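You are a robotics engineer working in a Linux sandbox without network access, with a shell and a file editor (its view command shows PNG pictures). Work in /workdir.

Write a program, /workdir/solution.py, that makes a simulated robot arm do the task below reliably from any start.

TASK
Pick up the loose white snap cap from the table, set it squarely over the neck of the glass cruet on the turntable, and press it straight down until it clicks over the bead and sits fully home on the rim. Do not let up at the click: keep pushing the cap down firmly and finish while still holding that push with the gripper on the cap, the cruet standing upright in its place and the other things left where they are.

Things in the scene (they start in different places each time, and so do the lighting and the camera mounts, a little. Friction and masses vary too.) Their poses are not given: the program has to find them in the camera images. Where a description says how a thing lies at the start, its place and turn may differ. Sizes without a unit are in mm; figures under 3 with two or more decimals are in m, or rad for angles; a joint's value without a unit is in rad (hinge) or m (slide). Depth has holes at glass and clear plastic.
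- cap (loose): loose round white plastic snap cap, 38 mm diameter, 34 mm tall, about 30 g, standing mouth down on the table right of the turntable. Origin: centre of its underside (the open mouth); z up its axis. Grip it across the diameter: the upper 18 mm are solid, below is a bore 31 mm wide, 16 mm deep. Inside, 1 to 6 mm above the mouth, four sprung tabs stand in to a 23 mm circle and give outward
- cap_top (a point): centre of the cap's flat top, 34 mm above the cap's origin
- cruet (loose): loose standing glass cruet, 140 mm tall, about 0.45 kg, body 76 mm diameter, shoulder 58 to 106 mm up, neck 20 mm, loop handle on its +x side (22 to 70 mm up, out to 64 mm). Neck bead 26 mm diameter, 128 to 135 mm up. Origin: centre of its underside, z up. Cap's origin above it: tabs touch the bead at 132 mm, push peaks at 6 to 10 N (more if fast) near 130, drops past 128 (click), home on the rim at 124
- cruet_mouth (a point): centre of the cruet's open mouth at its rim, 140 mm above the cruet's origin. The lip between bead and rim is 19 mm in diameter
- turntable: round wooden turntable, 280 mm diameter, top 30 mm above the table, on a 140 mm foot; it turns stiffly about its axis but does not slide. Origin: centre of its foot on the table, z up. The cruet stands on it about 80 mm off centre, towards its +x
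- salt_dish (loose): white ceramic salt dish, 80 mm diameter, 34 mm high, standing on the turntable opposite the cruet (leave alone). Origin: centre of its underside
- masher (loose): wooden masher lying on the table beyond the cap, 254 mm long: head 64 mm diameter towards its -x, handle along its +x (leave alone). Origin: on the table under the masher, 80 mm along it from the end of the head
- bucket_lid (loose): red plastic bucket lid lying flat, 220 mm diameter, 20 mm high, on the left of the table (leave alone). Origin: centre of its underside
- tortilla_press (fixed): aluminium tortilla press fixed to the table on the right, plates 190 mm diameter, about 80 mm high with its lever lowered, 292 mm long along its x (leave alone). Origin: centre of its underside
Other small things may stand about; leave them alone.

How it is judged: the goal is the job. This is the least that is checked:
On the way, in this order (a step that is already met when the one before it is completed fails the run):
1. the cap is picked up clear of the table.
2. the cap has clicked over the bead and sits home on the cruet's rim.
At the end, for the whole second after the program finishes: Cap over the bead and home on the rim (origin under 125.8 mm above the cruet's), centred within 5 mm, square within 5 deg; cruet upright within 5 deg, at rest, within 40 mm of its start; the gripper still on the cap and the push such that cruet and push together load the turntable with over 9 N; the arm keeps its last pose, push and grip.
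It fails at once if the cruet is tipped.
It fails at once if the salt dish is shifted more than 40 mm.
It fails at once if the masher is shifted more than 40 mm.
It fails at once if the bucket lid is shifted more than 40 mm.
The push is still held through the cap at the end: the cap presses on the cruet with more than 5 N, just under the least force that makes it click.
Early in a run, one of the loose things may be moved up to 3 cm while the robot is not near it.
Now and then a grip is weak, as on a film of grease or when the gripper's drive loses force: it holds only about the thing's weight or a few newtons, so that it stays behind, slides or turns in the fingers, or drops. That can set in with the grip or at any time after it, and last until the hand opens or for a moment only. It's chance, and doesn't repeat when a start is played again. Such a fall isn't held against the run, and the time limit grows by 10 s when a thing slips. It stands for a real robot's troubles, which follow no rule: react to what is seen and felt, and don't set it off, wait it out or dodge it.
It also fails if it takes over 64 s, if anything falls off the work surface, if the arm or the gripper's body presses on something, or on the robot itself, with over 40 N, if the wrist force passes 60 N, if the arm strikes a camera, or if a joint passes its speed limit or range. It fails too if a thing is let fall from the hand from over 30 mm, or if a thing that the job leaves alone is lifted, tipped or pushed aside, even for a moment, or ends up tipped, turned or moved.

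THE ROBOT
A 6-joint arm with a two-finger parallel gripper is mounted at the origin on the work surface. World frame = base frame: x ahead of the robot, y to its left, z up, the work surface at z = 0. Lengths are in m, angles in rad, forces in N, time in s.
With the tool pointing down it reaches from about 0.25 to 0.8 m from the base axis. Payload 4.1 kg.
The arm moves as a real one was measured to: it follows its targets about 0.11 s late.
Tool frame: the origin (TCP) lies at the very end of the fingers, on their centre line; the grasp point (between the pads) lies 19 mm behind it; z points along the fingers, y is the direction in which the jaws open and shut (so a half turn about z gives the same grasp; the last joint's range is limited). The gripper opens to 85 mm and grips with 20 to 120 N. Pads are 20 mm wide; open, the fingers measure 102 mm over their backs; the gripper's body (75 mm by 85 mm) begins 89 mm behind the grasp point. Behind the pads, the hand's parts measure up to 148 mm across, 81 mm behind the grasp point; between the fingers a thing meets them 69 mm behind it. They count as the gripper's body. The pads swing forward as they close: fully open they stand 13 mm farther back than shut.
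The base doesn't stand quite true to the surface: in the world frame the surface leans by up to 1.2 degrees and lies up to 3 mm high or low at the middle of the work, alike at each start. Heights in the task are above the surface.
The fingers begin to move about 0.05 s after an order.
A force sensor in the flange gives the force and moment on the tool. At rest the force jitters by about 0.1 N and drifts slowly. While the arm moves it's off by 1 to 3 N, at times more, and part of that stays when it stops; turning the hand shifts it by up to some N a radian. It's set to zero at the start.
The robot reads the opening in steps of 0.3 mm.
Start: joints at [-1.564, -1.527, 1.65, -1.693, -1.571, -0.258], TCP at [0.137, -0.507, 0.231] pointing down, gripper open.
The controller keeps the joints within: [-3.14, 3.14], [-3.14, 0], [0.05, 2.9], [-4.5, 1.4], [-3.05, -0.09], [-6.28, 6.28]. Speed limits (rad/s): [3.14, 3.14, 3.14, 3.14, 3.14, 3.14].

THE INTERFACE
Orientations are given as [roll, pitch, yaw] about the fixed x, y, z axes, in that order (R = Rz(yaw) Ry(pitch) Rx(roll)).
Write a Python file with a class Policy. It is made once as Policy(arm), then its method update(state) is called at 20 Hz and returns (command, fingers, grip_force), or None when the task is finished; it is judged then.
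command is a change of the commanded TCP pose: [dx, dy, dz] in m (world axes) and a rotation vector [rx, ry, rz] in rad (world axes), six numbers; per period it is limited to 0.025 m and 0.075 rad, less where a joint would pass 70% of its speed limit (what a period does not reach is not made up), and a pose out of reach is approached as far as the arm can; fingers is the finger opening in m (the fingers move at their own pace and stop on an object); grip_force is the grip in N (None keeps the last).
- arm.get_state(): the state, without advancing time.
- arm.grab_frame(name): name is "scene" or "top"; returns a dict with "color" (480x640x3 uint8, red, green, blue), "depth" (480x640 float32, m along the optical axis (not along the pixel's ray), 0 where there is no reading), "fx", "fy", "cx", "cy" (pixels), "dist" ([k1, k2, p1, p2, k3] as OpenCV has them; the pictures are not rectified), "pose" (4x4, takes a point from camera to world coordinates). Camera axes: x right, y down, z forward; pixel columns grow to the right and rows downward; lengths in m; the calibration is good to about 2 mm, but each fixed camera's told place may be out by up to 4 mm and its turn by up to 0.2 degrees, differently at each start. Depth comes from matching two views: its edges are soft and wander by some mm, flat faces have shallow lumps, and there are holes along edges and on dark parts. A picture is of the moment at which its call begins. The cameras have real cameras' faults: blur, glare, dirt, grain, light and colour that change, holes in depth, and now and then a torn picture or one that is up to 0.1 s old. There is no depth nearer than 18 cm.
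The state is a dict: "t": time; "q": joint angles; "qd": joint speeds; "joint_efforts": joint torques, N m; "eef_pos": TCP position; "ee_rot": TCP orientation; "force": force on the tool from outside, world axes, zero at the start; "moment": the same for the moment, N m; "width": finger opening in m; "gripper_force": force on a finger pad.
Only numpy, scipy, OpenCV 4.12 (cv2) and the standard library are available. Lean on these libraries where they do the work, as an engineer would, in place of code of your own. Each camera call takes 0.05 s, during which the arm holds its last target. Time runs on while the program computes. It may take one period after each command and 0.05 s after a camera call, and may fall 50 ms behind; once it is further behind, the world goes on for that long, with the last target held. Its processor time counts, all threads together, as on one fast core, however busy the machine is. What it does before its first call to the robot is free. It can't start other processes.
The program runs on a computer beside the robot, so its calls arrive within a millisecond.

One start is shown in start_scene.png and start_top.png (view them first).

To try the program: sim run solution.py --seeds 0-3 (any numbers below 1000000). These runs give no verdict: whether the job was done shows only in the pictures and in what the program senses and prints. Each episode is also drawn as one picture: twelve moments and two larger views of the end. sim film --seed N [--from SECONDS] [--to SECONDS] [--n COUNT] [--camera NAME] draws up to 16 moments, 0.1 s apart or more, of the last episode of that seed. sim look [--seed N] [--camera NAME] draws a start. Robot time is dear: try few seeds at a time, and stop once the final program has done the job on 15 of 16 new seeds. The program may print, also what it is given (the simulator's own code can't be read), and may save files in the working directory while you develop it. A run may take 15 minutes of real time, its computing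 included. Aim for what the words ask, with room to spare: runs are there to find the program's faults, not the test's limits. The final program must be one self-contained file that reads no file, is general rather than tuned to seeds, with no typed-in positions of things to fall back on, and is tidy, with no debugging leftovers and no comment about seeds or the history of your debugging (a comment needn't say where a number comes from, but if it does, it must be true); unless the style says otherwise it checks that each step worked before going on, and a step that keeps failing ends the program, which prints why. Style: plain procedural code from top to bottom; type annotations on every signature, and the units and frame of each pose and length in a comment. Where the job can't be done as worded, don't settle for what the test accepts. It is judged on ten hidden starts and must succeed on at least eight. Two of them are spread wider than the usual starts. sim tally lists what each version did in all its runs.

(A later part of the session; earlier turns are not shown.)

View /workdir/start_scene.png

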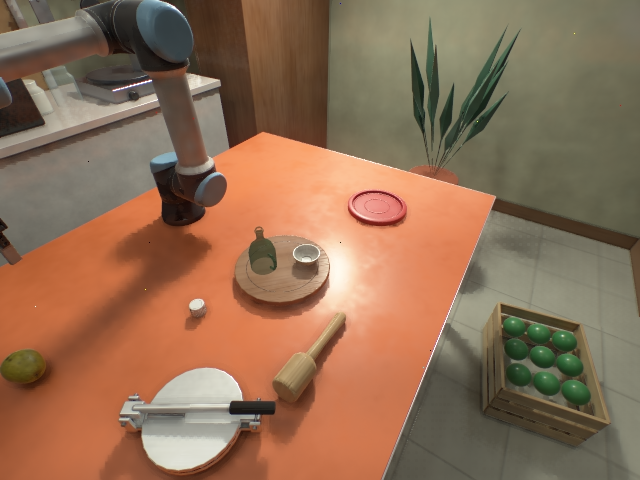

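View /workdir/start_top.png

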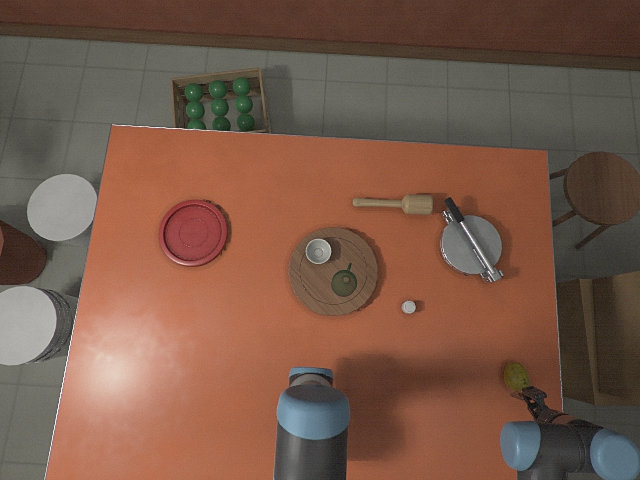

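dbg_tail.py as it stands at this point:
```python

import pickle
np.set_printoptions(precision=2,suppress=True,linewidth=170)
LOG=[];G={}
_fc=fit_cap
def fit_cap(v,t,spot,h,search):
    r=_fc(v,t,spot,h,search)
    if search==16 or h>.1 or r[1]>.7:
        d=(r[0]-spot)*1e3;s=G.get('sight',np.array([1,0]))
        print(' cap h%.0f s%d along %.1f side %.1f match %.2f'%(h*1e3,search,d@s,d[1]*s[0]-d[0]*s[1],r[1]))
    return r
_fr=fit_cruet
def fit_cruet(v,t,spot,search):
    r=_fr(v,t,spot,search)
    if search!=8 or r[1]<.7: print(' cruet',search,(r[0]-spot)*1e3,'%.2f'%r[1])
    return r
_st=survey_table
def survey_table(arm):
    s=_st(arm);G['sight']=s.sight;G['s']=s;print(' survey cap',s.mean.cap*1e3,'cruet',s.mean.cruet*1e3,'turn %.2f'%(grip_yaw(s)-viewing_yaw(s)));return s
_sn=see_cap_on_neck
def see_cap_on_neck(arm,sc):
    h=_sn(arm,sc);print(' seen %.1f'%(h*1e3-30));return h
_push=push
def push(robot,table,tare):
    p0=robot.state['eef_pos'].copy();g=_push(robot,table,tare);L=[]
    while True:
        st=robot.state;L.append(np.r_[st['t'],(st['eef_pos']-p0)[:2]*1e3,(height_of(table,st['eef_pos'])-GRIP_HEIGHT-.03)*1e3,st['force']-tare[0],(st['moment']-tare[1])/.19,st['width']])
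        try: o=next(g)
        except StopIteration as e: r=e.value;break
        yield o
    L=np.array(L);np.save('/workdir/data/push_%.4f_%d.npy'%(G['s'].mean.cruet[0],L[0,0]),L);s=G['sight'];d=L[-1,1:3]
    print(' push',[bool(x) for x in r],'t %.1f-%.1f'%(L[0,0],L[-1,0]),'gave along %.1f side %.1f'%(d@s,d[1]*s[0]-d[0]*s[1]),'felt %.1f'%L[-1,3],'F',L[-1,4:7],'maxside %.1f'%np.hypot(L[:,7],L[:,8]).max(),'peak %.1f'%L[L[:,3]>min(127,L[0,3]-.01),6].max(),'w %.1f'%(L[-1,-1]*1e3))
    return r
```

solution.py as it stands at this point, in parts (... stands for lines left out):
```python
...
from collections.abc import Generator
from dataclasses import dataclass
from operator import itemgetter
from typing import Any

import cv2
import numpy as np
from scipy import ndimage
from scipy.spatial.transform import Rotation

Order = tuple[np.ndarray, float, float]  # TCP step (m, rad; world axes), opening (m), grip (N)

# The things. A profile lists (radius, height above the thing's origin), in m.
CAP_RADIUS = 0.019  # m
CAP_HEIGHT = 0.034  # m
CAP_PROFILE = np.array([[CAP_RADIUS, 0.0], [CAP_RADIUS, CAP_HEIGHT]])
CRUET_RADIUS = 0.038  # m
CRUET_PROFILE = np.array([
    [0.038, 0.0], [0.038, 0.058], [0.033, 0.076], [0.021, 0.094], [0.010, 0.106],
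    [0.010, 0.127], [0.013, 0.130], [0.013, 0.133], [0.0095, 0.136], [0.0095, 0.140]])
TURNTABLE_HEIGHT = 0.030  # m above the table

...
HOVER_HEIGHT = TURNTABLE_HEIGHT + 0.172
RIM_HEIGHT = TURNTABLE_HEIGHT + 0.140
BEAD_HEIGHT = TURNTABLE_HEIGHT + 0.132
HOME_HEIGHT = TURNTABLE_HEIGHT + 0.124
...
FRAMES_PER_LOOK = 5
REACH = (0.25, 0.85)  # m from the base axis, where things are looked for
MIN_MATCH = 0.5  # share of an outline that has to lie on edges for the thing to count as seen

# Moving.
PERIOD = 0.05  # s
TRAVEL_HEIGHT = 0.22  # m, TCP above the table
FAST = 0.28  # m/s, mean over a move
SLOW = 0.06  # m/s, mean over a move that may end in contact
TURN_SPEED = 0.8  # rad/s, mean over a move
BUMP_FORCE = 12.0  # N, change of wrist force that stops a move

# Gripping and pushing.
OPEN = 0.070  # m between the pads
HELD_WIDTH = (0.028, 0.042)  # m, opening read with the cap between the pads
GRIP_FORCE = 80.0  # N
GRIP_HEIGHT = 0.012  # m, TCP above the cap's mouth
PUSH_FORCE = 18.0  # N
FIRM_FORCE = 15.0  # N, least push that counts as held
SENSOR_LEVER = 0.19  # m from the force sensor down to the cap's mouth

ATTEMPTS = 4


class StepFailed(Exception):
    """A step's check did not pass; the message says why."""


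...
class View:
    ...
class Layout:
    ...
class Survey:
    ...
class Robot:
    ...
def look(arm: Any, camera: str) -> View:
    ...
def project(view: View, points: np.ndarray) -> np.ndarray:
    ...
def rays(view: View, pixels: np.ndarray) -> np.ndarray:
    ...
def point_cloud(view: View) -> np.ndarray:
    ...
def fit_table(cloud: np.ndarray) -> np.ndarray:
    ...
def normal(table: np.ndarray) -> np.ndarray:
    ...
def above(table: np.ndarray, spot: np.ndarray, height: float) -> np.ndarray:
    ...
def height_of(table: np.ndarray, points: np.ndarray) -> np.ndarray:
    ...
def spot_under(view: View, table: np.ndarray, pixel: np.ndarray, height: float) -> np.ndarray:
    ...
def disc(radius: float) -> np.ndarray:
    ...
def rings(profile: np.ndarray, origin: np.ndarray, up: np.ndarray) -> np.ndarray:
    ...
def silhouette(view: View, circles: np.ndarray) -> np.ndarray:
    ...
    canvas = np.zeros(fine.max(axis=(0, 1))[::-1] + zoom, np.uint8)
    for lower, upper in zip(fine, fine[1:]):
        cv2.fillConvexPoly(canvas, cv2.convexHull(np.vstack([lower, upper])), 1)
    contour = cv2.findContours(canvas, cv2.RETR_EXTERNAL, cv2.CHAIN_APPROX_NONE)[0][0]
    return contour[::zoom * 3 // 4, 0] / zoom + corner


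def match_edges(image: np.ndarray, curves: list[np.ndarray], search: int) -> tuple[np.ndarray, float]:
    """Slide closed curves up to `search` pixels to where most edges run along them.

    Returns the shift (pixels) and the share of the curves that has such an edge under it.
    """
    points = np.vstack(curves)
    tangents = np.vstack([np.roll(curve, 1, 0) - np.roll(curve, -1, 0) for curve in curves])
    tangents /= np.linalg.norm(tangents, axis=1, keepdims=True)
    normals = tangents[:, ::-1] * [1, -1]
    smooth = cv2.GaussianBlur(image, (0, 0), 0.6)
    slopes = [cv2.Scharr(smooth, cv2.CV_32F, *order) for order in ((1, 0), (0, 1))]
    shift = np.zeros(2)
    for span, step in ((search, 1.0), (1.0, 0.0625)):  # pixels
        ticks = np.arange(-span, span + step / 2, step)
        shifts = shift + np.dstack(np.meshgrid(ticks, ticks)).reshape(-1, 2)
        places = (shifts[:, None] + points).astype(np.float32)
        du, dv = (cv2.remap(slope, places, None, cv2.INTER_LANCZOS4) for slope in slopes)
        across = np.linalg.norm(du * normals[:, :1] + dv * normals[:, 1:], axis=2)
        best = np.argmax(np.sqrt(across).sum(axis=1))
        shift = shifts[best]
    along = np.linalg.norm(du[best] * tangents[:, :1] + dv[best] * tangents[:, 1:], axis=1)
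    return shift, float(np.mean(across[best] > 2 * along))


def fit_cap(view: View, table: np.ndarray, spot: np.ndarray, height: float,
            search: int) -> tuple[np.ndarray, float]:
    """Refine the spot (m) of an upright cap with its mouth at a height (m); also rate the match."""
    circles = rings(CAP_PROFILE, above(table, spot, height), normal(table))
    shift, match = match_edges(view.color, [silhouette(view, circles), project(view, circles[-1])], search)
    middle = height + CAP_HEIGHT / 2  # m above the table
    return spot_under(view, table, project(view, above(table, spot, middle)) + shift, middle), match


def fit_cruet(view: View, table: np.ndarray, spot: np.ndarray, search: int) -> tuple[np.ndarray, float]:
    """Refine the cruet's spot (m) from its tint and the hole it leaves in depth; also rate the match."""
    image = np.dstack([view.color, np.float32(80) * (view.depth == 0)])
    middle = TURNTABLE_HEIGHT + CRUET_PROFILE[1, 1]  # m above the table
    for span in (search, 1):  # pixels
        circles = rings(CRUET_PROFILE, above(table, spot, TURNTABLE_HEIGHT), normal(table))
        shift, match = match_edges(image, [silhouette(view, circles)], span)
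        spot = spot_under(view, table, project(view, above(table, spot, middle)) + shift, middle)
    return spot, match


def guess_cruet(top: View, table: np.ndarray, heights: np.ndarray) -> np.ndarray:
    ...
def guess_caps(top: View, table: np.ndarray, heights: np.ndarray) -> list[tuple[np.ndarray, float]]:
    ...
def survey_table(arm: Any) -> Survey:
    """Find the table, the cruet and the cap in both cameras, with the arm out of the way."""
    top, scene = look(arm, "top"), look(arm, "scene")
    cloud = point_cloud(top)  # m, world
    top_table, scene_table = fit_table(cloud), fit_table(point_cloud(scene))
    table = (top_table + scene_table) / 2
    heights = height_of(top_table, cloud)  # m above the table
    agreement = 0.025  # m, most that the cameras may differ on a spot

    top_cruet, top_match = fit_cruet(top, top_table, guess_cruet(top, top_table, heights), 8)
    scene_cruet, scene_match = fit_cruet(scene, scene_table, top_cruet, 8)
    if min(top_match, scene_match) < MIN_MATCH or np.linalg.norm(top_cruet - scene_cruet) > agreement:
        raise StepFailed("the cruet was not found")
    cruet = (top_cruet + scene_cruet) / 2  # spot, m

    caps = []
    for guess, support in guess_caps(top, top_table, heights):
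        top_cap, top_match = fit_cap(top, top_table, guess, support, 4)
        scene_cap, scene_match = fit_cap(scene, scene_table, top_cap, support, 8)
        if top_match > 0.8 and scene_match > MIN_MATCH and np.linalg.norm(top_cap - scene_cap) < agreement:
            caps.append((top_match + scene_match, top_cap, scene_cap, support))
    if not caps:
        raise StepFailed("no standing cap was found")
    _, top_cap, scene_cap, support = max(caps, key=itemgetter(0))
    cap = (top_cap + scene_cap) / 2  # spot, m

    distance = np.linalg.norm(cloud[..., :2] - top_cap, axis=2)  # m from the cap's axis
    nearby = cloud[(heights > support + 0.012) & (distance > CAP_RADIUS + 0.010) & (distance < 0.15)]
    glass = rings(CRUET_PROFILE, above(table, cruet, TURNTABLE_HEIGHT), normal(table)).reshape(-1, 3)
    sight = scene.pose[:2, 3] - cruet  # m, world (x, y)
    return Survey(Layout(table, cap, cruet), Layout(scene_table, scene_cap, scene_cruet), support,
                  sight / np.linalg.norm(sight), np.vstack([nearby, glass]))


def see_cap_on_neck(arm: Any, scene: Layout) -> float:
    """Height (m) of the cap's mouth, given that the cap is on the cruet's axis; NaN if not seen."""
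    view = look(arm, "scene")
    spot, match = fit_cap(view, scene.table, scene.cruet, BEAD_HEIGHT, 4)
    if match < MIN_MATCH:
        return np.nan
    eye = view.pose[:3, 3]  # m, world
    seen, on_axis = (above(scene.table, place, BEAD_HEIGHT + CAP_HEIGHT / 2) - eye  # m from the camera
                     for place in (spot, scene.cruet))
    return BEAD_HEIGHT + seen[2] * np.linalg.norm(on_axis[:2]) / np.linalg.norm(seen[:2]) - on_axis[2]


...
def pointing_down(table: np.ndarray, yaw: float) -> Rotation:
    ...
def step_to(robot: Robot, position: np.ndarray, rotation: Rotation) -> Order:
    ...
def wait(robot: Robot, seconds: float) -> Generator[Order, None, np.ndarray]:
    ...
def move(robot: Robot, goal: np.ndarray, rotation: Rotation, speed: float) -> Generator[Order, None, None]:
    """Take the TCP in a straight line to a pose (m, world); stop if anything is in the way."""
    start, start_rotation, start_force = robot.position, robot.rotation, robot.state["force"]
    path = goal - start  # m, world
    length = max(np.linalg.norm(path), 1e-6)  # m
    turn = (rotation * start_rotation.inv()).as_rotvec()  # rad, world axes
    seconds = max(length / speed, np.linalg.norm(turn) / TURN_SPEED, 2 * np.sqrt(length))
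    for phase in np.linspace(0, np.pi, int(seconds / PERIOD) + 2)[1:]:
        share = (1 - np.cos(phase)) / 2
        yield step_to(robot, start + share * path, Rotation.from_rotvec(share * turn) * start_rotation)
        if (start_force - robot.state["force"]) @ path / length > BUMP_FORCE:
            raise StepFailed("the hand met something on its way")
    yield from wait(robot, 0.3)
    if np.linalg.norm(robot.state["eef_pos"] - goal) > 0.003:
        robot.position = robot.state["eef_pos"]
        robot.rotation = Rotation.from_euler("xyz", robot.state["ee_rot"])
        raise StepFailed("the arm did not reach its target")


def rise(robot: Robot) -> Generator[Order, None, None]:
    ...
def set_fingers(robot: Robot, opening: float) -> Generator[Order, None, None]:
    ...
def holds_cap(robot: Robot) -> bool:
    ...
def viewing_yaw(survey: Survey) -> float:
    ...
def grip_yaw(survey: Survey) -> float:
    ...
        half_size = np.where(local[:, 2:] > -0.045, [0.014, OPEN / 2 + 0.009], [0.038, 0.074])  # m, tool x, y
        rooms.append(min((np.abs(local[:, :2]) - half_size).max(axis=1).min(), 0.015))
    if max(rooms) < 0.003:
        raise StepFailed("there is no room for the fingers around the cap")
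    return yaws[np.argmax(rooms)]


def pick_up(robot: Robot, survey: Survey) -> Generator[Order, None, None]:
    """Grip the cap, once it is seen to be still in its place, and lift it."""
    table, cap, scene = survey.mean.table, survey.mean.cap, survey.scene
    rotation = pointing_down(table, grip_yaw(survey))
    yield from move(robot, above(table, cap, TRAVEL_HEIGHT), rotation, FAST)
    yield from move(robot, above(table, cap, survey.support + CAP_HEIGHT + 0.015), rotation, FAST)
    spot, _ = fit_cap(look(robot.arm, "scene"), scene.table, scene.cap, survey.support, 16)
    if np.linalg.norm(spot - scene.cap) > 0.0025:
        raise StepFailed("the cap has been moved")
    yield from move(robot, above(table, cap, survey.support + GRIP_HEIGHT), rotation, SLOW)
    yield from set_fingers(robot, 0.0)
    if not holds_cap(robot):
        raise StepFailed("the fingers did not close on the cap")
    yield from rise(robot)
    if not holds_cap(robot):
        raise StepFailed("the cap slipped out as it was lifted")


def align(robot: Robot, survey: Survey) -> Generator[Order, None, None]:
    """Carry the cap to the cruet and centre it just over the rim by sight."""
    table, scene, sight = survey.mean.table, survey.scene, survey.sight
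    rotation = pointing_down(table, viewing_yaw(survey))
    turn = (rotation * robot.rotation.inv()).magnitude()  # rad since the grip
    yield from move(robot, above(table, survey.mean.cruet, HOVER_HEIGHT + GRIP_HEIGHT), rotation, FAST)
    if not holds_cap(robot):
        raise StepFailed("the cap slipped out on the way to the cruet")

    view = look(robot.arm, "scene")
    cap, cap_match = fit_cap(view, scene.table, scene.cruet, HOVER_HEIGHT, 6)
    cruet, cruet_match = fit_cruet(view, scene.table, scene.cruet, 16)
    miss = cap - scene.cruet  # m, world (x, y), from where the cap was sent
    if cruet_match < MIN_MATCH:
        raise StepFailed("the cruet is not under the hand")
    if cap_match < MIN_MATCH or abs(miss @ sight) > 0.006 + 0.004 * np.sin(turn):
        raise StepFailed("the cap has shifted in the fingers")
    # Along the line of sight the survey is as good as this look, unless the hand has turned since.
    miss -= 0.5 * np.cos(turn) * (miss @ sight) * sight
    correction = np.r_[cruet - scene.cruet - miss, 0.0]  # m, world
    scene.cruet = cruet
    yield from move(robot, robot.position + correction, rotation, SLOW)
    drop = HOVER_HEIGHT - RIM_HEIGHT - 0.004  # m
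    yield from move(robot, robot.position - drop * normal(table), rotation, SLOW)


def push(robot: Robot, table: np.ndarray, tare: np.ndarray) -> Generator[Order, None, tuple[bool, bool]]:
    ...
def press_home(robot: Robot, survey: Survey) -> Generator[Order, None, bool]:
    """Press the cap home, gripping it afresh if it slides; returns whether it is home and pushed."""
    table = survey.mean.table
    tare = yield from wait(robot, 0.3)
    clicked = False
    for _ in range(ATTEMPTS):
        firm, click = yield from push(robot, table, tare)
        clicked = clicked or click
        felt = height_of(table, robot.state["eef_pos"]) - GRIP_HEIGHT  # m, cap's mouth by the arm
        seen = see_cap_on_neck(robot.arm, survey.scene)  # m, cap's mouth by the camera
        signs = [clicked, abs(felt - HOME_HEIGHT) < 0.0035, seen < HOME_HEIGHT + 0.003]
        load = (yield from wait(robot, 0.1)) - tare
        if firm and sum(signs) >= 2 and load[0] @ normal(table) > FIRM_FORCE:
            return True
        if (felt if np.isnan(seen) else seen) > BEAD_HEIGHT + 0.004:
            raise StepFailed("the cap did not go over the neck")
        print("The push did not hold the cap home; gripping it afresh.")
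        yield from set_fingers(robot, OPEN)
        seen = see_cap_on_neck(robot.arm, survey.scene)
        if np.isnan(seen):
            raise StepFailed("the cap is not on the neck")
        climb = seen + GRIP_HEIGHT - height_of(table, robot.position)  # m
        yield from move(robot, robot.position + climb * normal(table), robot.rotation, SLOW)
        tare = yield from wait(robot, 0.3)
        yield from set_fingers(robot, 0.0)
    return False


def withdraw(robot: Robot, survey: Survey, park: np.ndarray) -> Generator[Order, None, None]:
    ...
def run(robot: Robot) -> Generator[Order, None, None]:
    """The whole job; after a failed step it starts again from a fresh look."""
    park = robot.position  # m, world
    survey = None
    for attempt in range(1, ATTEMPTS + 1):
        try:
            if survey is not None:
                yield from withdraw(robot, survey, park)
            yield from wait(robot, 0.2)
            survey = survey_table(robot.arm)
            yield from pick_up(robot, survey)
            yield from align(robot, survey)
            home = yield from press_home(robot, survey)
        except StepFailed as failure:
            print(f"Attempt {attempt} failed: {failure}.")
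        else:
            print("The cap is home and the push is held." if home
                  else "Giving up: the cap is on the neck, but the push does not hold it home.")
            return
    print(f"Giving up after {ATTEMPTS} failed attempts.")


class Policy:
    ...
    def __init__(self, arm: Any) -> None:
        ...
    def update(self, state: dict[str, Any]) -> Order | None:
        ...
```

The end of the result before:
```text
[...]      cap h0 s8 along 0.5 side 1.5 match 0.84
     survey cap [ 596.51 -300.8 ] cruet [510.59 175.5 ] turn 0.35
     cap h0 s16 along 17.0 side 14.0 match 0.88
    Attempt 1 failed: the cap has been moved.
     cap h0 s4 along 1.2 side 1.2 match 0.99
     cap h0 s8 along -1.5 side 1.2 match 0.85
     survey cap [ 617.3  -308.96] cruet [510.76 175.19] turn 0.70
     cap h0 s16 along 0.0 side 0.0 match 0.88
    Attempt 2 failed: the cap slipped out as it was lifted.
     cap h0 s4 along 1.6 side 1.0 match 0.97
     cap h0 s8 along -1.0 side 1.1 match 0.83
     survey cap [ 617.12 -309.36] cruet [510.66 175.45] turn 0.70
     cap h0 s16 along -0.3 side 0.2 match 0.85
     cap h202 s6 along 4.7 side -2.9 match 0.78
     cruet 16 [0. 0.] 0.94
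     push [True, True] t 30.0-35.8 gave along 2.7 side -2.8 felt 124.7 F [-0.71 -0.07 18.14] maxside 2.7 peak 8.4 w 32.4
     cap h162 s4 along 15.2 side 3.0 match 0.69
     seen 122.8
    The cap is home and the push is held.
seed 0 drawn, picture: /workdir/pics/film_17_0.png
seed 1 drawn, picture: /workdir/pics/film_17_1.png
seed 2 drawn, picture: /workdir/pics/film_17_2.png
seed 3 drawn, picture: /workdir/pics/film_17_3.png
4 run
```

```bash
cd /workdir; sim film --seed 1 --from 12 --to 16 --n 9 --camera scene; python3 - <<'E'
import numpy as np,glob
np.set_printoptions(precision=2,suppress=True,linewidth=170)
for f in sorted(glob.glob('data/push_*'))[1:]:
    print(f);print(np.load(f)[::3,:9])
E
```

View /workdir/pics/film_17_1.png

```text
picture: /workdir/pics/part_0_1.png
data/push_0.5107_30.npy
[[ 30.04   0.     0.   143.97   0.12  -0.08  -0.    -0.05   0.01]
 [ 30.19   0.01   0.   143.7    0.09  -0.06   0.15   0.05  -0.01]
 [ 30.34   0.     0.   142.99   0.02  -0.43  -0.47   0.06   0.01]
 [ 30.49   0.01  -0.01 142.24  -0.3   -0.54  -0.69   0.03   0.08]
 [ 30.64   0.02  -0.   141.49  -0.73  -0.22  -0.65  -0.02   0.12]
 [ 30.79   0.02  -0.   140.75  -0.65   0.32  -0.05   0.17   0.13]
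 [ 30.94   0.03  -0.   139.99  -0.7   -0.14   0.34  -0.03   0.13]
 [ 31.09   0.03  -0.   139.24  -0.38   0.07  -0.17  -0.02   0.11]
 [ 31.24   0.04  -0.02 138.5   -0.48  -0.39   0.35  -0.34   0.4 ]
 [ 31.39   0.02  -0.11 137.78  -1.13  -0.66   0.31  -0.94   0.68]
 [ 31.54  -0.12  -0.28 137.07  -0.73  -0.55  -0.22  -1.17   0.51]
 [ 31.69  -0.25  -0.55 136.45  -0.88  -0.67   0.16  -1.12   0.39]
 [ 31.84  -0.36  -0.81 135.83  -0.75  -0.99  -0.07  -1.08   0.31]
 [ 31.99  -0.42  -1.04 135.16  -0.27  -0.47  -0.33  -0.67   0.23]
 [ 32.14  -0.35  -1.23 134.61  -0.79  -0.89   3.06  -1.24   0.71]
 [ 32.29  -0.41  -1.56 134.11  -1.69  -1.16   3.16  -2.51   1.09]
 [ 32.44  -0.63  -1.94 133.67  -1.58  -1.34   2.01  -2.07   0.49]
 [ 32.59  -0.75  -2.35 133.31  -1.27  -1.63   2.12  -1.8    0.3 ]
 [ 32.74  -0.75  -2.74 133.04  -1.26  -1.14   4.    -1.12   0.36]
 [ 32.89  -0.73  -3.02 132.66  -0.87  -0.64   5.94  -0.5    0.44]
 [ 33.04  -0.72  -3.13 132.11  -0.67   0.1    7.89  -0.3    0.42]
 [ 33.19  -0.75  -3.18 131.53  -1.04  -0.13   7.11  -0.09   0.29]
 [ 33.34  -0.85  -3.2  130.81  -0.36   0.12   5.24   0.06  -0.13]
 [ 33.49  -1.03  -3.21 129.83  -0.73  -0.22   1.11   0.09  -0.69]
 [ 33.64  -1.35  -3.24 128.53  -0.96   0.29  -4.68  -0.03   0.04]
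 [ 33.79  -1.35  -3.24 127.67  -0.5   -0.06  -4.82  -0.01   0.05]
 [ 33.94  -1.34  -3.24 126.91  -0.35   0.2   -4.35   0.06   0.01]
 [ 34.09  -1.27  -3.25 126.24  -0.43  -0.2   -2.98  -0.37  -0.18]
 [ 34.24  -1.1   -3.31 125.7   -0.12  -0.33   0.    -0.85  -0.16]
 [ 34.39  -0.82  -3.43 125.35  -1.06  -0.43   5.84  -0.87   0.78]
 [ 34.54  -0.67  -3.57 125.11  -1.01   0.01  10.22  -0.39   1.49]
 [ 34.69  -0.78  -3.67 124.99  -0.99  -0.13  12.45  -0.11   1.18]
 [ 34.84  -0.93  -3.7  124.9   -0.36   0.05  14.68   0.02   0.64]
 [ 34.99  -0.98  -3.7  124.83  -0.5   -0.02  15.87   0.04   0.53]
 [ 35.14  -1.02  -3.68 124.79  -0.58  -0.22  17.05   0.04   0.44]
 [ 35.29  -1.05  -3.67 124.77  -0.75   0.04  17.59   0.06   0.41]
 [ 35.44  -1.08  -3.67 124.76  -0.8    0.08  17.71   0.11   0.26]
 [ 35.59  -1.09  -3.66 124.75  -0.38  -0.09  17.79   0.1    0.22]
 [ 35.74  -1.09  -3.66 124.74  -0.36   0.09  17.71   0.07   0.24]]
data/push_0.5314_11.npy
[[ 11.2    0.     0.   143.98   0.06   0.     0.1   -0.03  -0.05]
 [ 11.35   0.01   0.01 143.71  -0.47   0.16  -0.25   0.07   0.1 ]
 [ 11.5    0.01   0.01 143.    -0.32   0.14  -0.77   0.01  -0.  ]
 [ 11.65   0.01   0.01 142.25  -0.09   0.3   -0.02   0.04   0.04]
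 [ 11.8    0.01   0.01 141.5    0.68   0.1   -0.34   0.05  -0.03]
 [ 11.95   0.02   0.01 140.75   1.11  -0.13  -0.91   0.03  -0.15]
 [ 12.1    0.02   0.02 140.     0.41  -0.42  -0.87  -0.07  -0.18]
 [ 12.25   0.02   0.02 139.25   0.28   0.26  -0.58   0.06  -0.02]
 [ 12.4    0.03   0.02 138.5   -0.52   0.26  -0.31   0.     0.09]
 [ 12.55   0.03   0.02 137.75   0.4    0.18  -0.18  -0.02  -0.14]
 [ 12.7    0.04   0.02 137.01   0.47   0.24  -0.58   0.04  -0.11]
 [ 12.85   0.04   0.03 136.25   0.44   0.22  -0.27   0.04  -0.12]
 [ 13.     0.04   0.03 135.5    0.73  -0.32  -0.3    0.    -0.11]
 [ 13.15   0.04   0.03 134.75   0.81  -0.27  -0.26  -0.03  -0.05]
 [ 13.3    0.05   0.03 134.     0.04  -1.    -0.86  -0.2    0.01]
 [ 13.45   0.05   0.03 133.25  -0.96   0.08  -0.07   0.01   0.18]
 [ 13.6    0.07  -0.04 132.59  -1.18  -0.86   1.54  -1.1    1.29]
 [ 13.75  -0.15  -0.23 132.03  -1.14  -1.01   1.7   -1.17   2.05]
 [ 13.9   -0.52  -0.43 131.66  -1.47  -0.24   1.98  -0.69   2.17]
 [ 14.05  -0.87  -0.6  131.41  -1.49   0.19   2.81  -0.49   1.85]
 [ 14.2   -1.18  -0.72 131.18  -0.75   0.13   4.03  -0.24   1.2 ]
 [ 14.35  -1.4   -0.79 130.83  -0.57  -0.     5.89  -0.03   0.84]
 [ 14.5   -1.5   -0.8  130.28  -0.34   0.04   7.29  -0.01   0.42]
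 [ 14.65  -1.56  -0.8  129.64  -0.1   -0.39   6.21   0.03   0.1 ]
 [ 14.8   -1.66  -0.8  128.85   0.27  -0.44   4.33   0.02  -0.28]
 [ 14.95  -1.87  -0.78 127.75   0.46  -0.08  -0.62   0.1   -0.63]
 [ 15.1   -2.12  -0.74 126.52  -0.04   0.08  -4.76   0.04   0.18]
 [ 15.25  -2.13  -0.74 125.65  -0.06  -0.32  -4.56  -0.07  -0.14]
 [ 15.4   -2.11  -0.75 124.91  -0.04  -0.58  -4.26  -0.15  -0.28]
 [ 15.55  -1.91  -0.76 124.38   0.1   -1.03  -2.54  -0.19  -0.68]
 [ 15.7   -1.64  -0.79 123.87   0.85  -0.08   1.39   0.09  -0.82]
 [ 15.85  -1.26  -0.8  123.54  -0.52   0.12   6.81   0.13   0.61]
 [ 16.    -1.04  -0.79 123.3   -1.04   0.53  11.96   0.33   1.74]
 [ 16.15  -1.18  -0.73 123.21  -0.98   0.35  13.54   0.26   1.1 ]
 [ 16.3   -1.37  -0.69 123.14  -0.41   0.06  15.01   0.08   0.48]
 [ 16.45  -1.41  -0.68 123.08  -0.65   0.21  16.42   0.     0.38]
 [ 16.6   -1.42  -0.67 123.05  -0.49   0.16  17.51   0.11   0.38]
 [ 16.75  -1.43  -0.67 123.04  -0.74   0.53  17.57   0.09   0.33]
 [ 16.9   -1.45  -0.67 123.03  -0.31   0.4   17.76   0.04   0.18]
 [ 17.05  -1.45  -0.67 123.03  -0.41   0.07  17.81   0.06   0.22]
 [ 17.2   -1.45  -0.67 123.02  -0.41   0.    18.06   0.08   0.33]]
```

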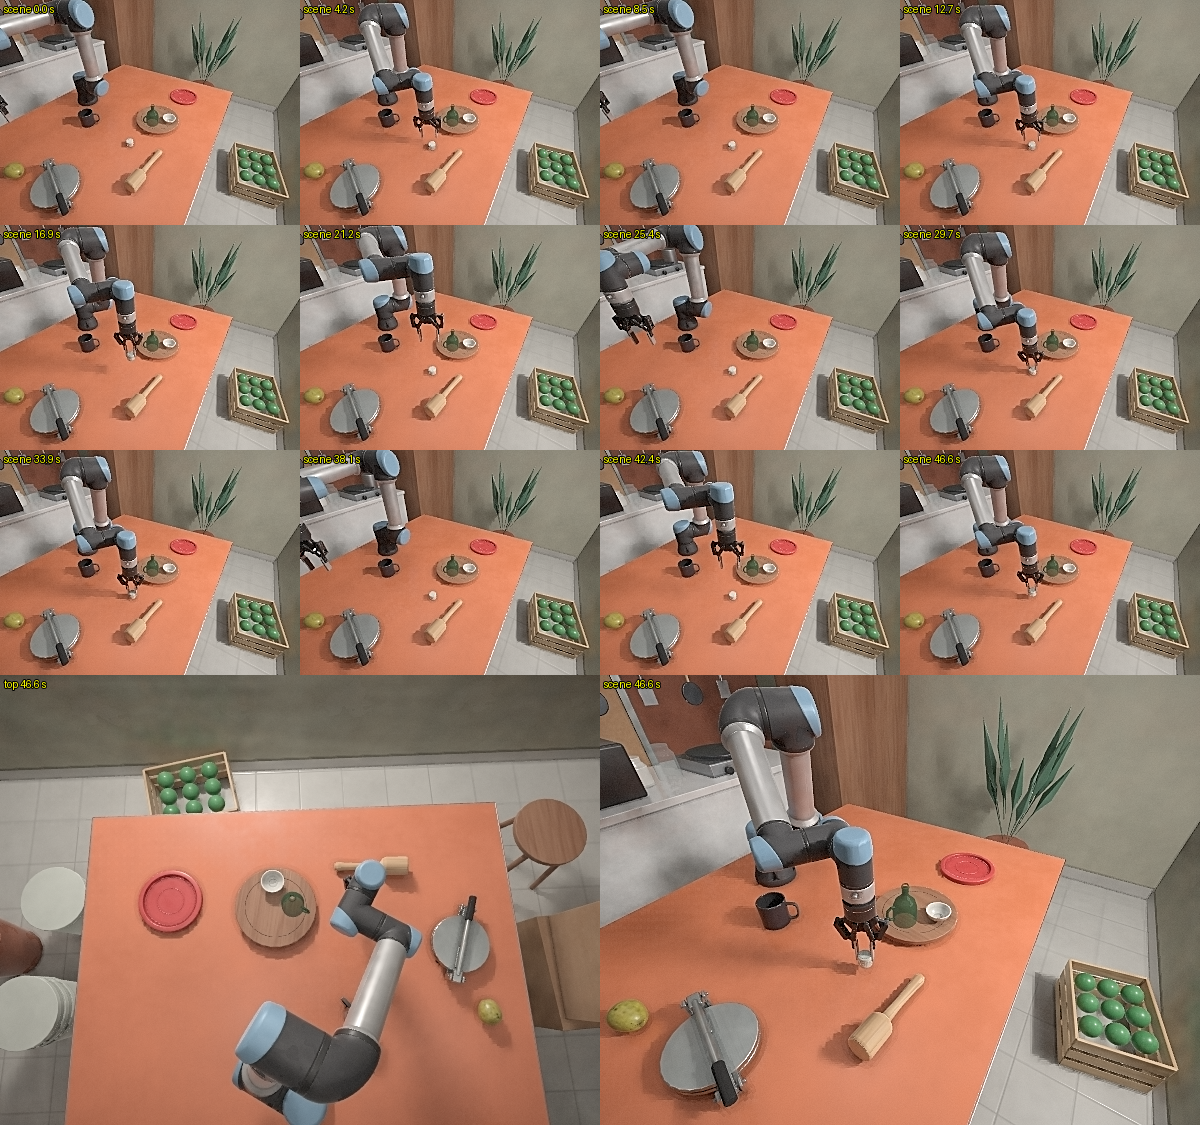

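```bash
cd /workdir; python3 - <<'E'
s=open('solution.py').read()
def rep(a,b):
    global s
    assert s.count(a)==1,a
    s=s.replace(a,b)
rep('''        if (start_force - robot.state["force"]) @ path / length > BUMP_FORCE:''','''        if (min(start_force @ path, 0.0) - robot.state["force"] @ path) / length > BUMP_FORCE:''')
rep("# N, change of wrist force that stops a move","# N, rise in the force against a move that stops it")
rep('''    nearby = cloud[(heights > support + 0.012) & (distance > CAP_RADIUS + 0.010) & (distance < 0.15)]
''','''    raised = (heights > support + 0.012) & (distance > CAP_RADIUS + 0.012) & (distance < 0.15)
    nearby = cloud[ndimage.binary_opening(raised, np.ones((3, 3)))]  # m, world
''')
open('solution.py','w').write(s)
s=open('dbg_tail.py').read()
rep("    if search==16 or h>.1 or r[1]>.7:","    if search==6: pickle.dump((v.__dict__,t,spot,h,G['s'].sight),open('/workdir/data/hov_%.4f.pkl'%v.pose[0,3],'wb'));print(' hov %.4f'%v.pose[0,3])\n    if search==16 or h>.1:")
open('dbg_tail.py','w').write(s)
E
cat solution.py dbg_tail.py > dbg.py; sim run dbg.py --seeds 1-4
cat > t2.py <<'E'
import pickle,glob
from solution import *
ims=[]
for f in sorted(glob.glob('data/hov_*')):
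    v,t,spot,h,s=pickle.load(open(f,'rb'));v=View(**v)
    p,m=fit_cap(v,t,spot,h,6);R=rings(CAP_PROFILE,above(t,p,h),normal(t));d=(p-spot)*1e3;print(f,d@s,d[1]*s[0]-d[0]*s[1],m)
    u,w=project(v,above(t,p,h))[0].astype(int);Z=12
    im=cv2.resize(v.color[w-30:w+24,u-16:u+16,::-1].astype(np.uint8),None,fx=Z,fy=Z,interpolation=cv2.INTER_CUBIC)
    for q in np.vstack([silhouette(v,R),project(v,R[-1]),silhouette(v,rings(CRUET_PROFILE,above(t,spot,.03),normal(t)))]): cv2.circle(im,tuple(((q-[u-16,w-30]+.5)*Z).astype(int).tolist()),1,(255,255,0),-1)
    ims.append(im)
cv2.imwrite('c.png',np.hstack(ims))
E
python3 t2.py
```

View /workdir/c.png

```text
seed 1: ran (26.84 s, 1.34 s of it while the program computed)
  peaks (forces smoothed over 0.04 s; joint_speed as a share of its limit): {'wrist_N': 17.57, 'joint_speed': 0.29}
  printed:
     survey cap [ 545.84 -174.54] cruet [574.55  20.59] turn 0.00
     cap h0 s16 along 20.0 side 14.8 match 0.95
    Attempt 1 failed: the cap has been moved.
     survey cap [ 568.6  -184.69] cruet [574.48  20.55] turn 0.00
     cap h0 s16 along 0.0 side -0.0 match 0.93
     hov 0.9282
     cap h202 s6 along 5.5 side 1.9 match 0.74
     cruet 16 [ 0.28 -0.47] 0.90
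     push [True, True] t 19.1-25.2 gave along 0.7 side 1.3 felt 123.3 F [-0.74  0.55 17.83] maxside 2.2 peak 8.5 w 32.4
     cap h162 s4 along 13.0 side -1.4 match 0.66
     seen 122.6
    The cap is home and the push is held.
seed 2: ran (27.12 s, 1.12 s of it while the program computed)
  peaks (forces smoothed over 0.04 s; joint_speed as a share of its limit): {'wrist_N': 17.04, 'joint_speed': 0.29}
  printed:
     survey cap [ 578.86 -183.38] cruet [474.37 197.81] turn 0.00
     cap h0 s16 along -0.9 side 18.0 match 0.86
    Attempt 1 failed: the cap has been moved.
     survey cap [ 593.63 -173.33] cruet [474.37 197.81] turn 0.00
     cap h0 s16 along -0.0 side 0.2 match 0.84
     hov 0.9460
     cap h202 s6 along 3.2 side 5.7 match 0.75
     cruet 16 [ 0.38 -0.62] 0.89
     push [True, True] t 19.7-25.5 gave along 0.2 side 1.8 felt 123.5 F [-0.52 -0.86 18.01] maxside 2.2 peak 8.1 w 32.4
     cap h162 s4 along 14.7 side 1.8 match 0.70
     seen 123.3
    The cap is home and the push is held.
seed 3: ran (26.79 s, 0.94 s of it while the program computed)
  peaks (forces smoothed over 0.04 s; joint_speed as a share of its limit): {'wrist_N': 17.49, 'joint_speed': 0.41}
  printed:
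     survey cap [ 596.51 -300.8 ] cruet [510.59 175.5 ] turn 0.35
     cap h0 s16 along 17.0 side 14.0 match 0.88
    Attempt 1 failed: the cap has been moved.
     survey cap [ 617.25 -309.01] cruet [510.68 175.34] turn 0.70
     cap h0 s16 along 0.0 side 0.0 match 0.88
     hov 0.9446
     cap h202 s6 along 5.0 side -2.5 match 0.78
     cruet 16 [-0.01  0.41] 0.94
     push [True, True] t 19.3-25.1 gave along 3.0 side -2.2 felt 124.8 F [-0.89  0.21 18.18] maxside 2.8 peak 8.6 w 32.4
     cap h162 s4 along 15.6 side 3.4 match 0.70
     seen 122.6
    The cap is home and the push is held.
seed 4: ran (25.96 s, 1.16 s of it while the program computed)
  peaks (forces smoothed over 0.04 s; joint_speed as a share of its limit): {'wrist_N': 17.4, 'joint_speed': 0.28}
  printed:
     survey cap [ 508.24 -260.28] cruet [459.69 137.96] turn 0.00
     cap h0 s16 along 17.0 side 10.0 match 0.91
    Attempt 1 failed: the cap has been moved.
     survey cap [ 526.18 -268.89] cruet [459.51 138.06] turn 0.00
     cap h0 s16 along 0.0 side -0.0 match 0.90
     hov 0.9424
     cap h202 s6 along 2.9 side 0.5 match 0.77
     cruet 16 [ 0.36 -0.17] 0.99
     push [True, True] t 18.6-24.3 gave along -0.0 side 0.9 felt 123.7 F [-1.11  0.49 18.01] maxside 2.2 peak 8.0 w 32.4
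     cap h162 s4 along 14.2 side 1.1 match 0.63
     seen 123.2
    The cap is home and the push is held.
seed 1 drawn, picture: /workdir/pics/film_21_1.png
seed 2 drawn, picture: /workdir/pics/film_21_2.png
seed 3 drawn, picture: /workdir/pics/film_21_3.png
seed 4 drawn, picture: /workdir/pics/film_21_4.png
4 run
data/hov_0.9282.pkl 5.465451946565839 1.8598685904730612 0.7398373983739838
data/hov_0.9424.pkl 2.9469768344550316 0.5382756228964971 0.7719298245614035
data/hov_0.9446.pkl 5.04925922849392 -2.5048793280764734 0.7787610619469026
data/hov_0.9460.pkl 3.230146137290122 5.7106428570987156 0.75
```

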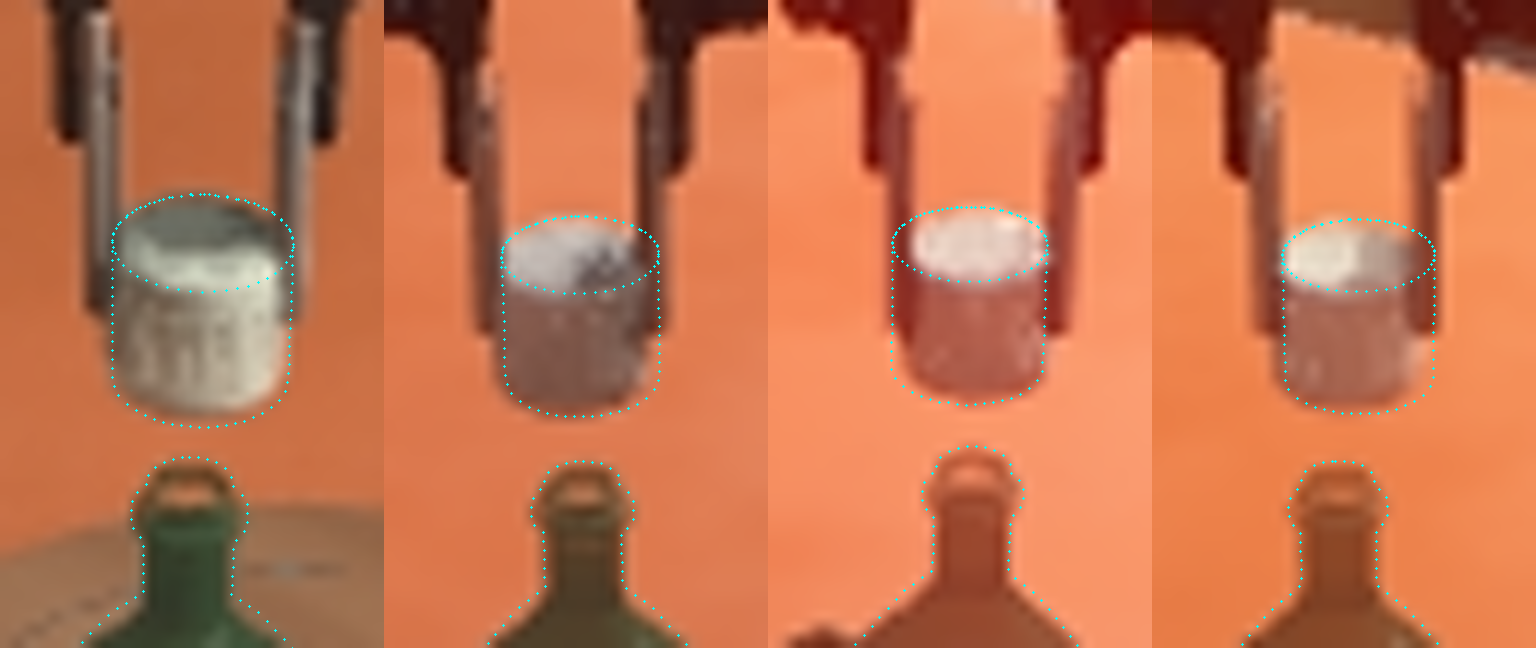

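```bash
cd /workdir; python3 - <<'E'
s=open('solution.py').read()
def rep(a,b):
    global s
    assert s.count(a)==1,a
    s=s.replace(a,b)
a=s.index("def match_edges");b=s.index("def fit_cap")
s=s[:a]+'''def edge_contrast(slopes: list[np.ndarray], places: np.ndarray, directions: np.ndarray) -> np.ndarray:
    """How fast the colour changes along `directions`, for each row of pixel `places`."""
    du, dv = (cv2.remap(slope, places.astype(np.float32), None, cv2.INTER_LANCZOS4) for slope in slopes)
    return np.linalg.norm(du * directions[:, :1] + dv * directions[:, 1:], axis=2)


def placed(points: np.ndarray, fit: np.ndarray) -> np.ndarray:
    """An outline's pixels after a fit: shift in columns and rows, then growth, all in pixels."""
    spokes = points - (points.min(axis=0) + points.max(axis=0)) / 2
    return (points + fit[:2] + fit[2] * spokes / spokes.max(axis=0))[None]


def misfit(fit: np.ndarray, slopes: list[np.ndarray], points: np.ndarray, normals: np.ndarray) -> float:
    """Lowest where the outline lies on edges; the root keeps one strong edge from ruling."""
    return -np.sqrt(edge_contrast(slopes, placed(points, fit), normals)).mean()


def match_edges(image: np.ndarray, curves: list[np.ndarray], search: int) -> tuple[np.ndarray, float]:
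    """Slide closed curves up to `search` pixels to where edges run along them.

    Blur makes things look a little larger or smaller, so the curves may also grow or shrink.
    Returns the shift (pixels) and the share of the curves that has such an edge under it.
    """
    points = np.vstack(curves)
    tangents = np.vstack([np.roll(curve, 1, 0) - np.roll(curve, -1, 0) for curve in curves])
    tangents /= np.linalg.norm(tangents, axis=1, keepdims=True)
    normals = tangents[:, ::-1] * [1, -1]
    smooth = cv2.GaussianBlur(image, (0, 0), 0.7)
    slopes = [cv2.Scharr(smooth, cv2.CV_32F, *order) for order in ((1, 0), (0, 1))]
    shifts = np.mgrid[-search:search + 1, -search:search + 1].reshape(2, -1).T  # pixels
    scores = np.sqrt(edge_contrast(slopes, shifts[:, None] + points, normals)).sum(axis=1)
    start = np.r_[shifts[np.argmax(scores)], 0.0]
    fit = minimize(misfit, start, (slopes, points, normals), method="Nelder-Mead",
                   bounds=np.c_[start - 1.5, start + 1.5],
                   options={"initial_simplex": start - 0.5 * np.eye(4, 3), "xatol": 0.02, "fatol": 0.01}).x
    across, along = (edge_contrast(slopes, placed(points, fit), way) for way in (normals, tangents))
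    return fit[:2], float(np.mean(across > 2 * along))


'''+s[b:]
rep("from scipy.spatial","from scipy.optimize import minimize\nfrom scipy.spatial")
open('solution.py','w').write(s)
E
cat > t3.py <<'E'
import pickle,glob,solution as S
from solution import *
np.set_printoptions(precision=2,suppress=True,linewidth=170)
class A:
    def __init__(s,fr): s.fr=fr;s.i=0
    def grab_frame(s,n): s.i+=1;return s.fr[n][s.i%len(s.fr[n])]
_m=S.minimize;X=[]
def mm(*a,**k):
    r=_m(*a,**k);X.append(r.x);return r
S.minimize=mm
for prof in([[.019,0],[.019,.034]],[[.0175,0],[.0175,.034]]):
  S.CAP_PROFILE=np.array(prof);print(prof)
  for f in sorted(glob.glob('data/hov_*')):
    v,t,spot,h,s=pickle.load(open(f,'rb'));v=View(**v)
    p,m=fit_cap(v,t,spot,h,6);g=X[-1][2];c,m2=fit_cruet(v,t,spot,16);d=(p-spot)*1e3;print(f,np.array([d@s,d[1]*s[0]-d[0]*s[1],m,g]),(c-spot)*1e3,X[-1][2])
  for i in range(8):
    a=A(pickle.load(open(f'data/s{i}.pkl','rb'))[1]);s=survey_table(a)
    m=fit_cap(look(a,'scene'),s.scene.table,s.scene.cap,0,2)[1];g=X[-1][2];m2=fit_cap(look(a,'top'),s.mean.table,s.mean.cap,0,4)[1]
    print(i,2e3*((s.mean.cruet-s.mean.cap)-(s.scene.cruet-s.scene.cap)),np.array([g,X[-1][2],m,m2]))
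E
python3 t3.py
```

```text
[[0.019, 0], [0.019, 0.034]]
data/hov_0.9282.pkl [ 4.97  1.75  0.73 -0.42] [ 0.25 -0.38] -0.1812732202132313
data/hov_0.9424.pkl [3.15 0.59 0.74 0.09] [ 0.27 -0.26] -0.1590241857902507
data/hov_0.9446.pkl [ 4.26 -0.95  0.77 -0.49] [-0.09  0.31] -0.21451979676138827
data/hov_0.9460.pkl [3.32 5.79 0.74 0.06] [ 0.37 -0.39] -0.13836309906550065
0 [ 0.93 -2.02] [-0.33 -0.22  0.86  0.98]
1 [-0.39 -0.34] [-0.34 -0.5   0.98  1.  ]
2 [-0.27  0.74] [-0.19 -0.2   0.87  1.  ]
3 [0.85 2.16] [-0.39 -0.22  0.8   1.  ]
4 [ 3.54 -1.66] [-0.22 -0.19  0.87  1.  ]
5 [1.38 1.67] [-0.26 -0.29  0.86  1.  ]
6 [ 2.08 -0.72] [-0.03 -0.15  0.84  1.  ]
7 [0.68 2.24] [-0.28 -0.2   0.84  1.  ]
[[0.0175, 0], [0.0175, 0.034]]
data/hov_0.9282.pkl [ 4.88  0.32  0.73 -0.21] [ 0.25 -0.38] -0.1812732202132313
data/hov_0.9424.pkl [ 2.09 -2.38  0.7  -0.11] [ 0.27 -0.26] -0.1590241857902507
data/hov_0.9446.pkl [ 5.19 -0.9   0.79 -0.09] [-0.09  0.31] -0.21451979676138827
data/hov_0.9460.pkl [ 3.16  2.07  0.74 -0.32] [ 0.37 -0.39] -0.13836309906550065
0 [ 1.8  -2.74] [0.37 0.32 0.88 0.98]
1 [ 0.47 -1.13] [0.28 0.08 0.97 1.  ]
2 [ 0.5  -0.03] [0.43 0.31 0.86 1.  ]
3 [1.81 1.31] [0.43 0.29 0.82 1.  ]
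4 [ 4.3  -2.26] [0.48 0.34 0.87 1.  ]
5 [2.21 1.09] [0.36 0.22 0.88 1.  ]
6 [ 2.76 -1.31] [0.51 0.37 0.87 1.  ]
7 [1.3  1.77] [0.42 0.33 0.84 1.  ]
```

```bash
cd /workdir; python3 - <<'E'
s=open('solution.py').read()
def rep(a,b,n=1):
    global s
    assert s.count(a)==n,a
    s=s.replace(a,b)
a=s.index("def fit_cap");b=s.index("def fit_cruet")
s=s[:a]+'''def pad_outlines(view: View, mouth: np.ndarray, up: np.ndarray) -> list[np.ndarray]:
    """Pixels on the long edges of both pads, seen edge on, holding a cap at `mouth` (m, world)."""
    across = np.cross(up, view.pose[:3, 3] - mouth)
    across /= np.linalg.norm(across)
    axis = mouth + np.outer(np.linspace(0.020, 0.054, 16), up)  # m, world
    inner, outer = 0.0165 * across, 0.023 * across  # m from the cap's axis, world axes
    return [project(view, np.vstack([axis + side * inner, axis[::-1] + side * outer])) for side in (-1, 1)]


def fit_cap(view: View, table: np.ndarray, spot: np.ndarray, height: float, search: int,
            gripped: bool = False) -> tuple[np.ndarray, float]:
    """Refine the spot (m) of an upright cap with its mouth at a height (m); also rate the match."""
    mouth = above(table, spot, height)  # m, world
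    circles = rings(CAP_PROFILE, mouth, normal(table))
    curves = [silhouette(view, circles), project(view, circles[-1])]
    if gripped:
        curves += pad_outlines(view, mouth, normal(table))
    shift, match = match_edges(view.color, curves, search)
    middle = height + CAP_HEIGHT / 2  # m above the table
    return spot_under(view, table, project(view, above(table, spot, middle)) + shift, middle), match


'''+s[b:]
rep("CAP_PROFILE = np.array([[CAP_RADIUS, 0.0], [CAP_RADIUS, CAP_HEIGHT]])","CAP_PROFILE = np.array([[0.0183, 0.0], [0.0183, 0.0335]])  # as its edges show in the pictures")
# fixed-size outlines
a=s.index("def placed");b=s.index("def misfit")
s=s[:a]+s[b:]
rep('''def misfit(fit: np.ndarray''','''def misfit(shift: np.ndarray''')
rep("Lowest where the outline lies on edges; the root keeps one strong edge from ruling.","Lowest for the shift (pixels) that lays points on edges; the root tempers strong edges.")
rep("edge_contrast(slopes, placed(points, fit), normals)","edge_contrast(slopes, points[None] + shift, normals)")
rep("    Blur makes things look a little larger or smaller, so the curves may also grow or shrink.\n","")
a=s.index("    start = np.r_[shifts");b=s.index("def pad_outlines")
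s=s[:a]+'''    start = shifts[np.argmax(scores)]
    options = {"initial_simplex": start + 0.5 * np.eye(3, 2), "xatol": 0.02, "fatol": 0.01}
    shift = minimize(misfit, start, (slopes, points, normals), "Nelder-Mead", options=options).x
    across, along = (edge_contrast(slopes, points[None] + shift, way) for way in (normals, tangents))
    return shift, float(np.mean(across > 2 * along))


'''+s[b:]
rep("HOVER_HEIGHT, 6)","HOVER_HEIGHT, 6, gripped=True)")
rep("def see_cap_on_neck(arm: Any, scene: Layout)","def see_cap_on_neck(arm: Any, scene: Layout, gripped: bool)")
rep("BEAD_HEIGHT, 4)","BEAD_HEIGHT, 4, gripped)")
rep("see_cap_on_neck(robot.arm, survey.scene)  #","see_cap_on_neck(robot.arm, survey.scene, gripped=True)  #")
rep("see_cap_on_neck(robot.arm, survey.scene)\n","see_cap_on_neck(robot.arm, survey.scene, gripped=False)\n")
# measured grip height
rep('''def pick_up(robot: Robot, survey: Survey) -> Generator[Order, None, None]:
    """Grip the cap, once it is seen to be still in its place, and lift it."""''','''def pick_up(robot: Robot, survey: Survey) -> Generator[Order, None, float]:
    """Grip the cap, once it is seen to be still in its place, and lift it.

    Returns how far (m) the cap's mouth hangs below the TCP.
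    """''')
rep('''close on the cap")
''','''close on the cap")
    hang = height_of(table, robot.state["eef_pos"]) - survey.support  # m
''')
rep('''as it was lifted")
''','''as it was lifted")
    return hang
''')
rep('''def align(robot: Robot, survey: Survey) -> Generator[Order, None, None]:
    """Carry the cap to the cruet and centre it just over the rim by sight."""''','''def align(robot: Robot, survey: Survey, hang: float) -> Generator[Order, None, None]:
    """Carry the cap, its mouth `hang` (m) below the TCP, to the cruet and centre it over the rim."""''')
rep("HOVER_HEIGHT + GRIP_HEIGHT","HOVER_HEIGHT + hang")
rep('''            yield from pick_up(robot, survey)
            yield from align(robot, survey)''','''            hang = yield from pick_up(robot, survey)  # m, cap's mouth below the TCP
            yield from align(robot, survey, hang)''')
rep("ATTEMPTS = 4","ATTEMPTS = 5")
rep("OPEN = 0.070","OPEN = 0.066")
open('solution.py','w').write(s)
s=open('dbg_tail.py').read()
rep("def fit_cap(v,t,spot,h,search):\n    r=_fc(v,t,spot,h,search)","def fit_cap(v,t,spot,h,search,gripped=False):\n    r=_fc(v,t,spot,h,search,gripped)")
rep("(arm,sc)","(arm,sc,gripped)",2)
open('dbg_tail.py','w').write(s)
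E
sed -i 's/fit_cap(v,t,spot,h,6)/fit_cap(v,t,spot,h,6,True)/; s/np.vstack(\[silhouette(v,R),/np.vstack([*pad_outlines(v,above(t,p,h),normal(t)),silhouette(v,R),/' t2.py
python3 - <<'E'
import pickle,sys
sys.path.insert(0,'/workdir')
from solution import *
class A:
    def __init__(s,fr): s.fr=fr;s.i=0
    def grab_frame(s,n): s.i+=1;return s.fr[n][s.i%len(s.fr[n])]
for t in ('0.29495','0.32299','0.28339'):
    s=survey_table(A(pickle.load(open(f'data/e_{t}_start.pkl','rb'))[1]));v=look(A(pickle.load(open(f'data/e_{t}_h1.pkl','rb'))[1]),'scene')
    pickle.dump((v.__dict__,s.scene.table,s.scene.cruet,.2025,s.sight),open(f'data/hov_x{t}.pkl','wb'))
E
sed -i 's/Z=12/Z=8/' t2.py; python3 t2.py
```

View /workdir/c.png

```text
data/hov_0.9282.pkl 4.729219723601305 0.49407104637966204 0.7135135135135136
data/hov_0.9424.pkl 1.9479912723512258 -2.228304031513399 0.7272727272727273
data/hov_0.9446.pkl 4.8035879177413 -0.47694068708852866 0.76
data/hov_0.9460.pkl 2.7766077990497147 2.485583616125836 0.7485714285714286
data/hov_x0.28339.pkl 9.245572079420553 0.9172551810111504 0.7391304347826086
data/hov_x0.29495.pkl 13.152523162871645 2.5499897176633697 0.6590909090909091
data/hov_x0.32299.pkl 1.3210834187139509 0.2708349483662474 0.7679558011049724
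```

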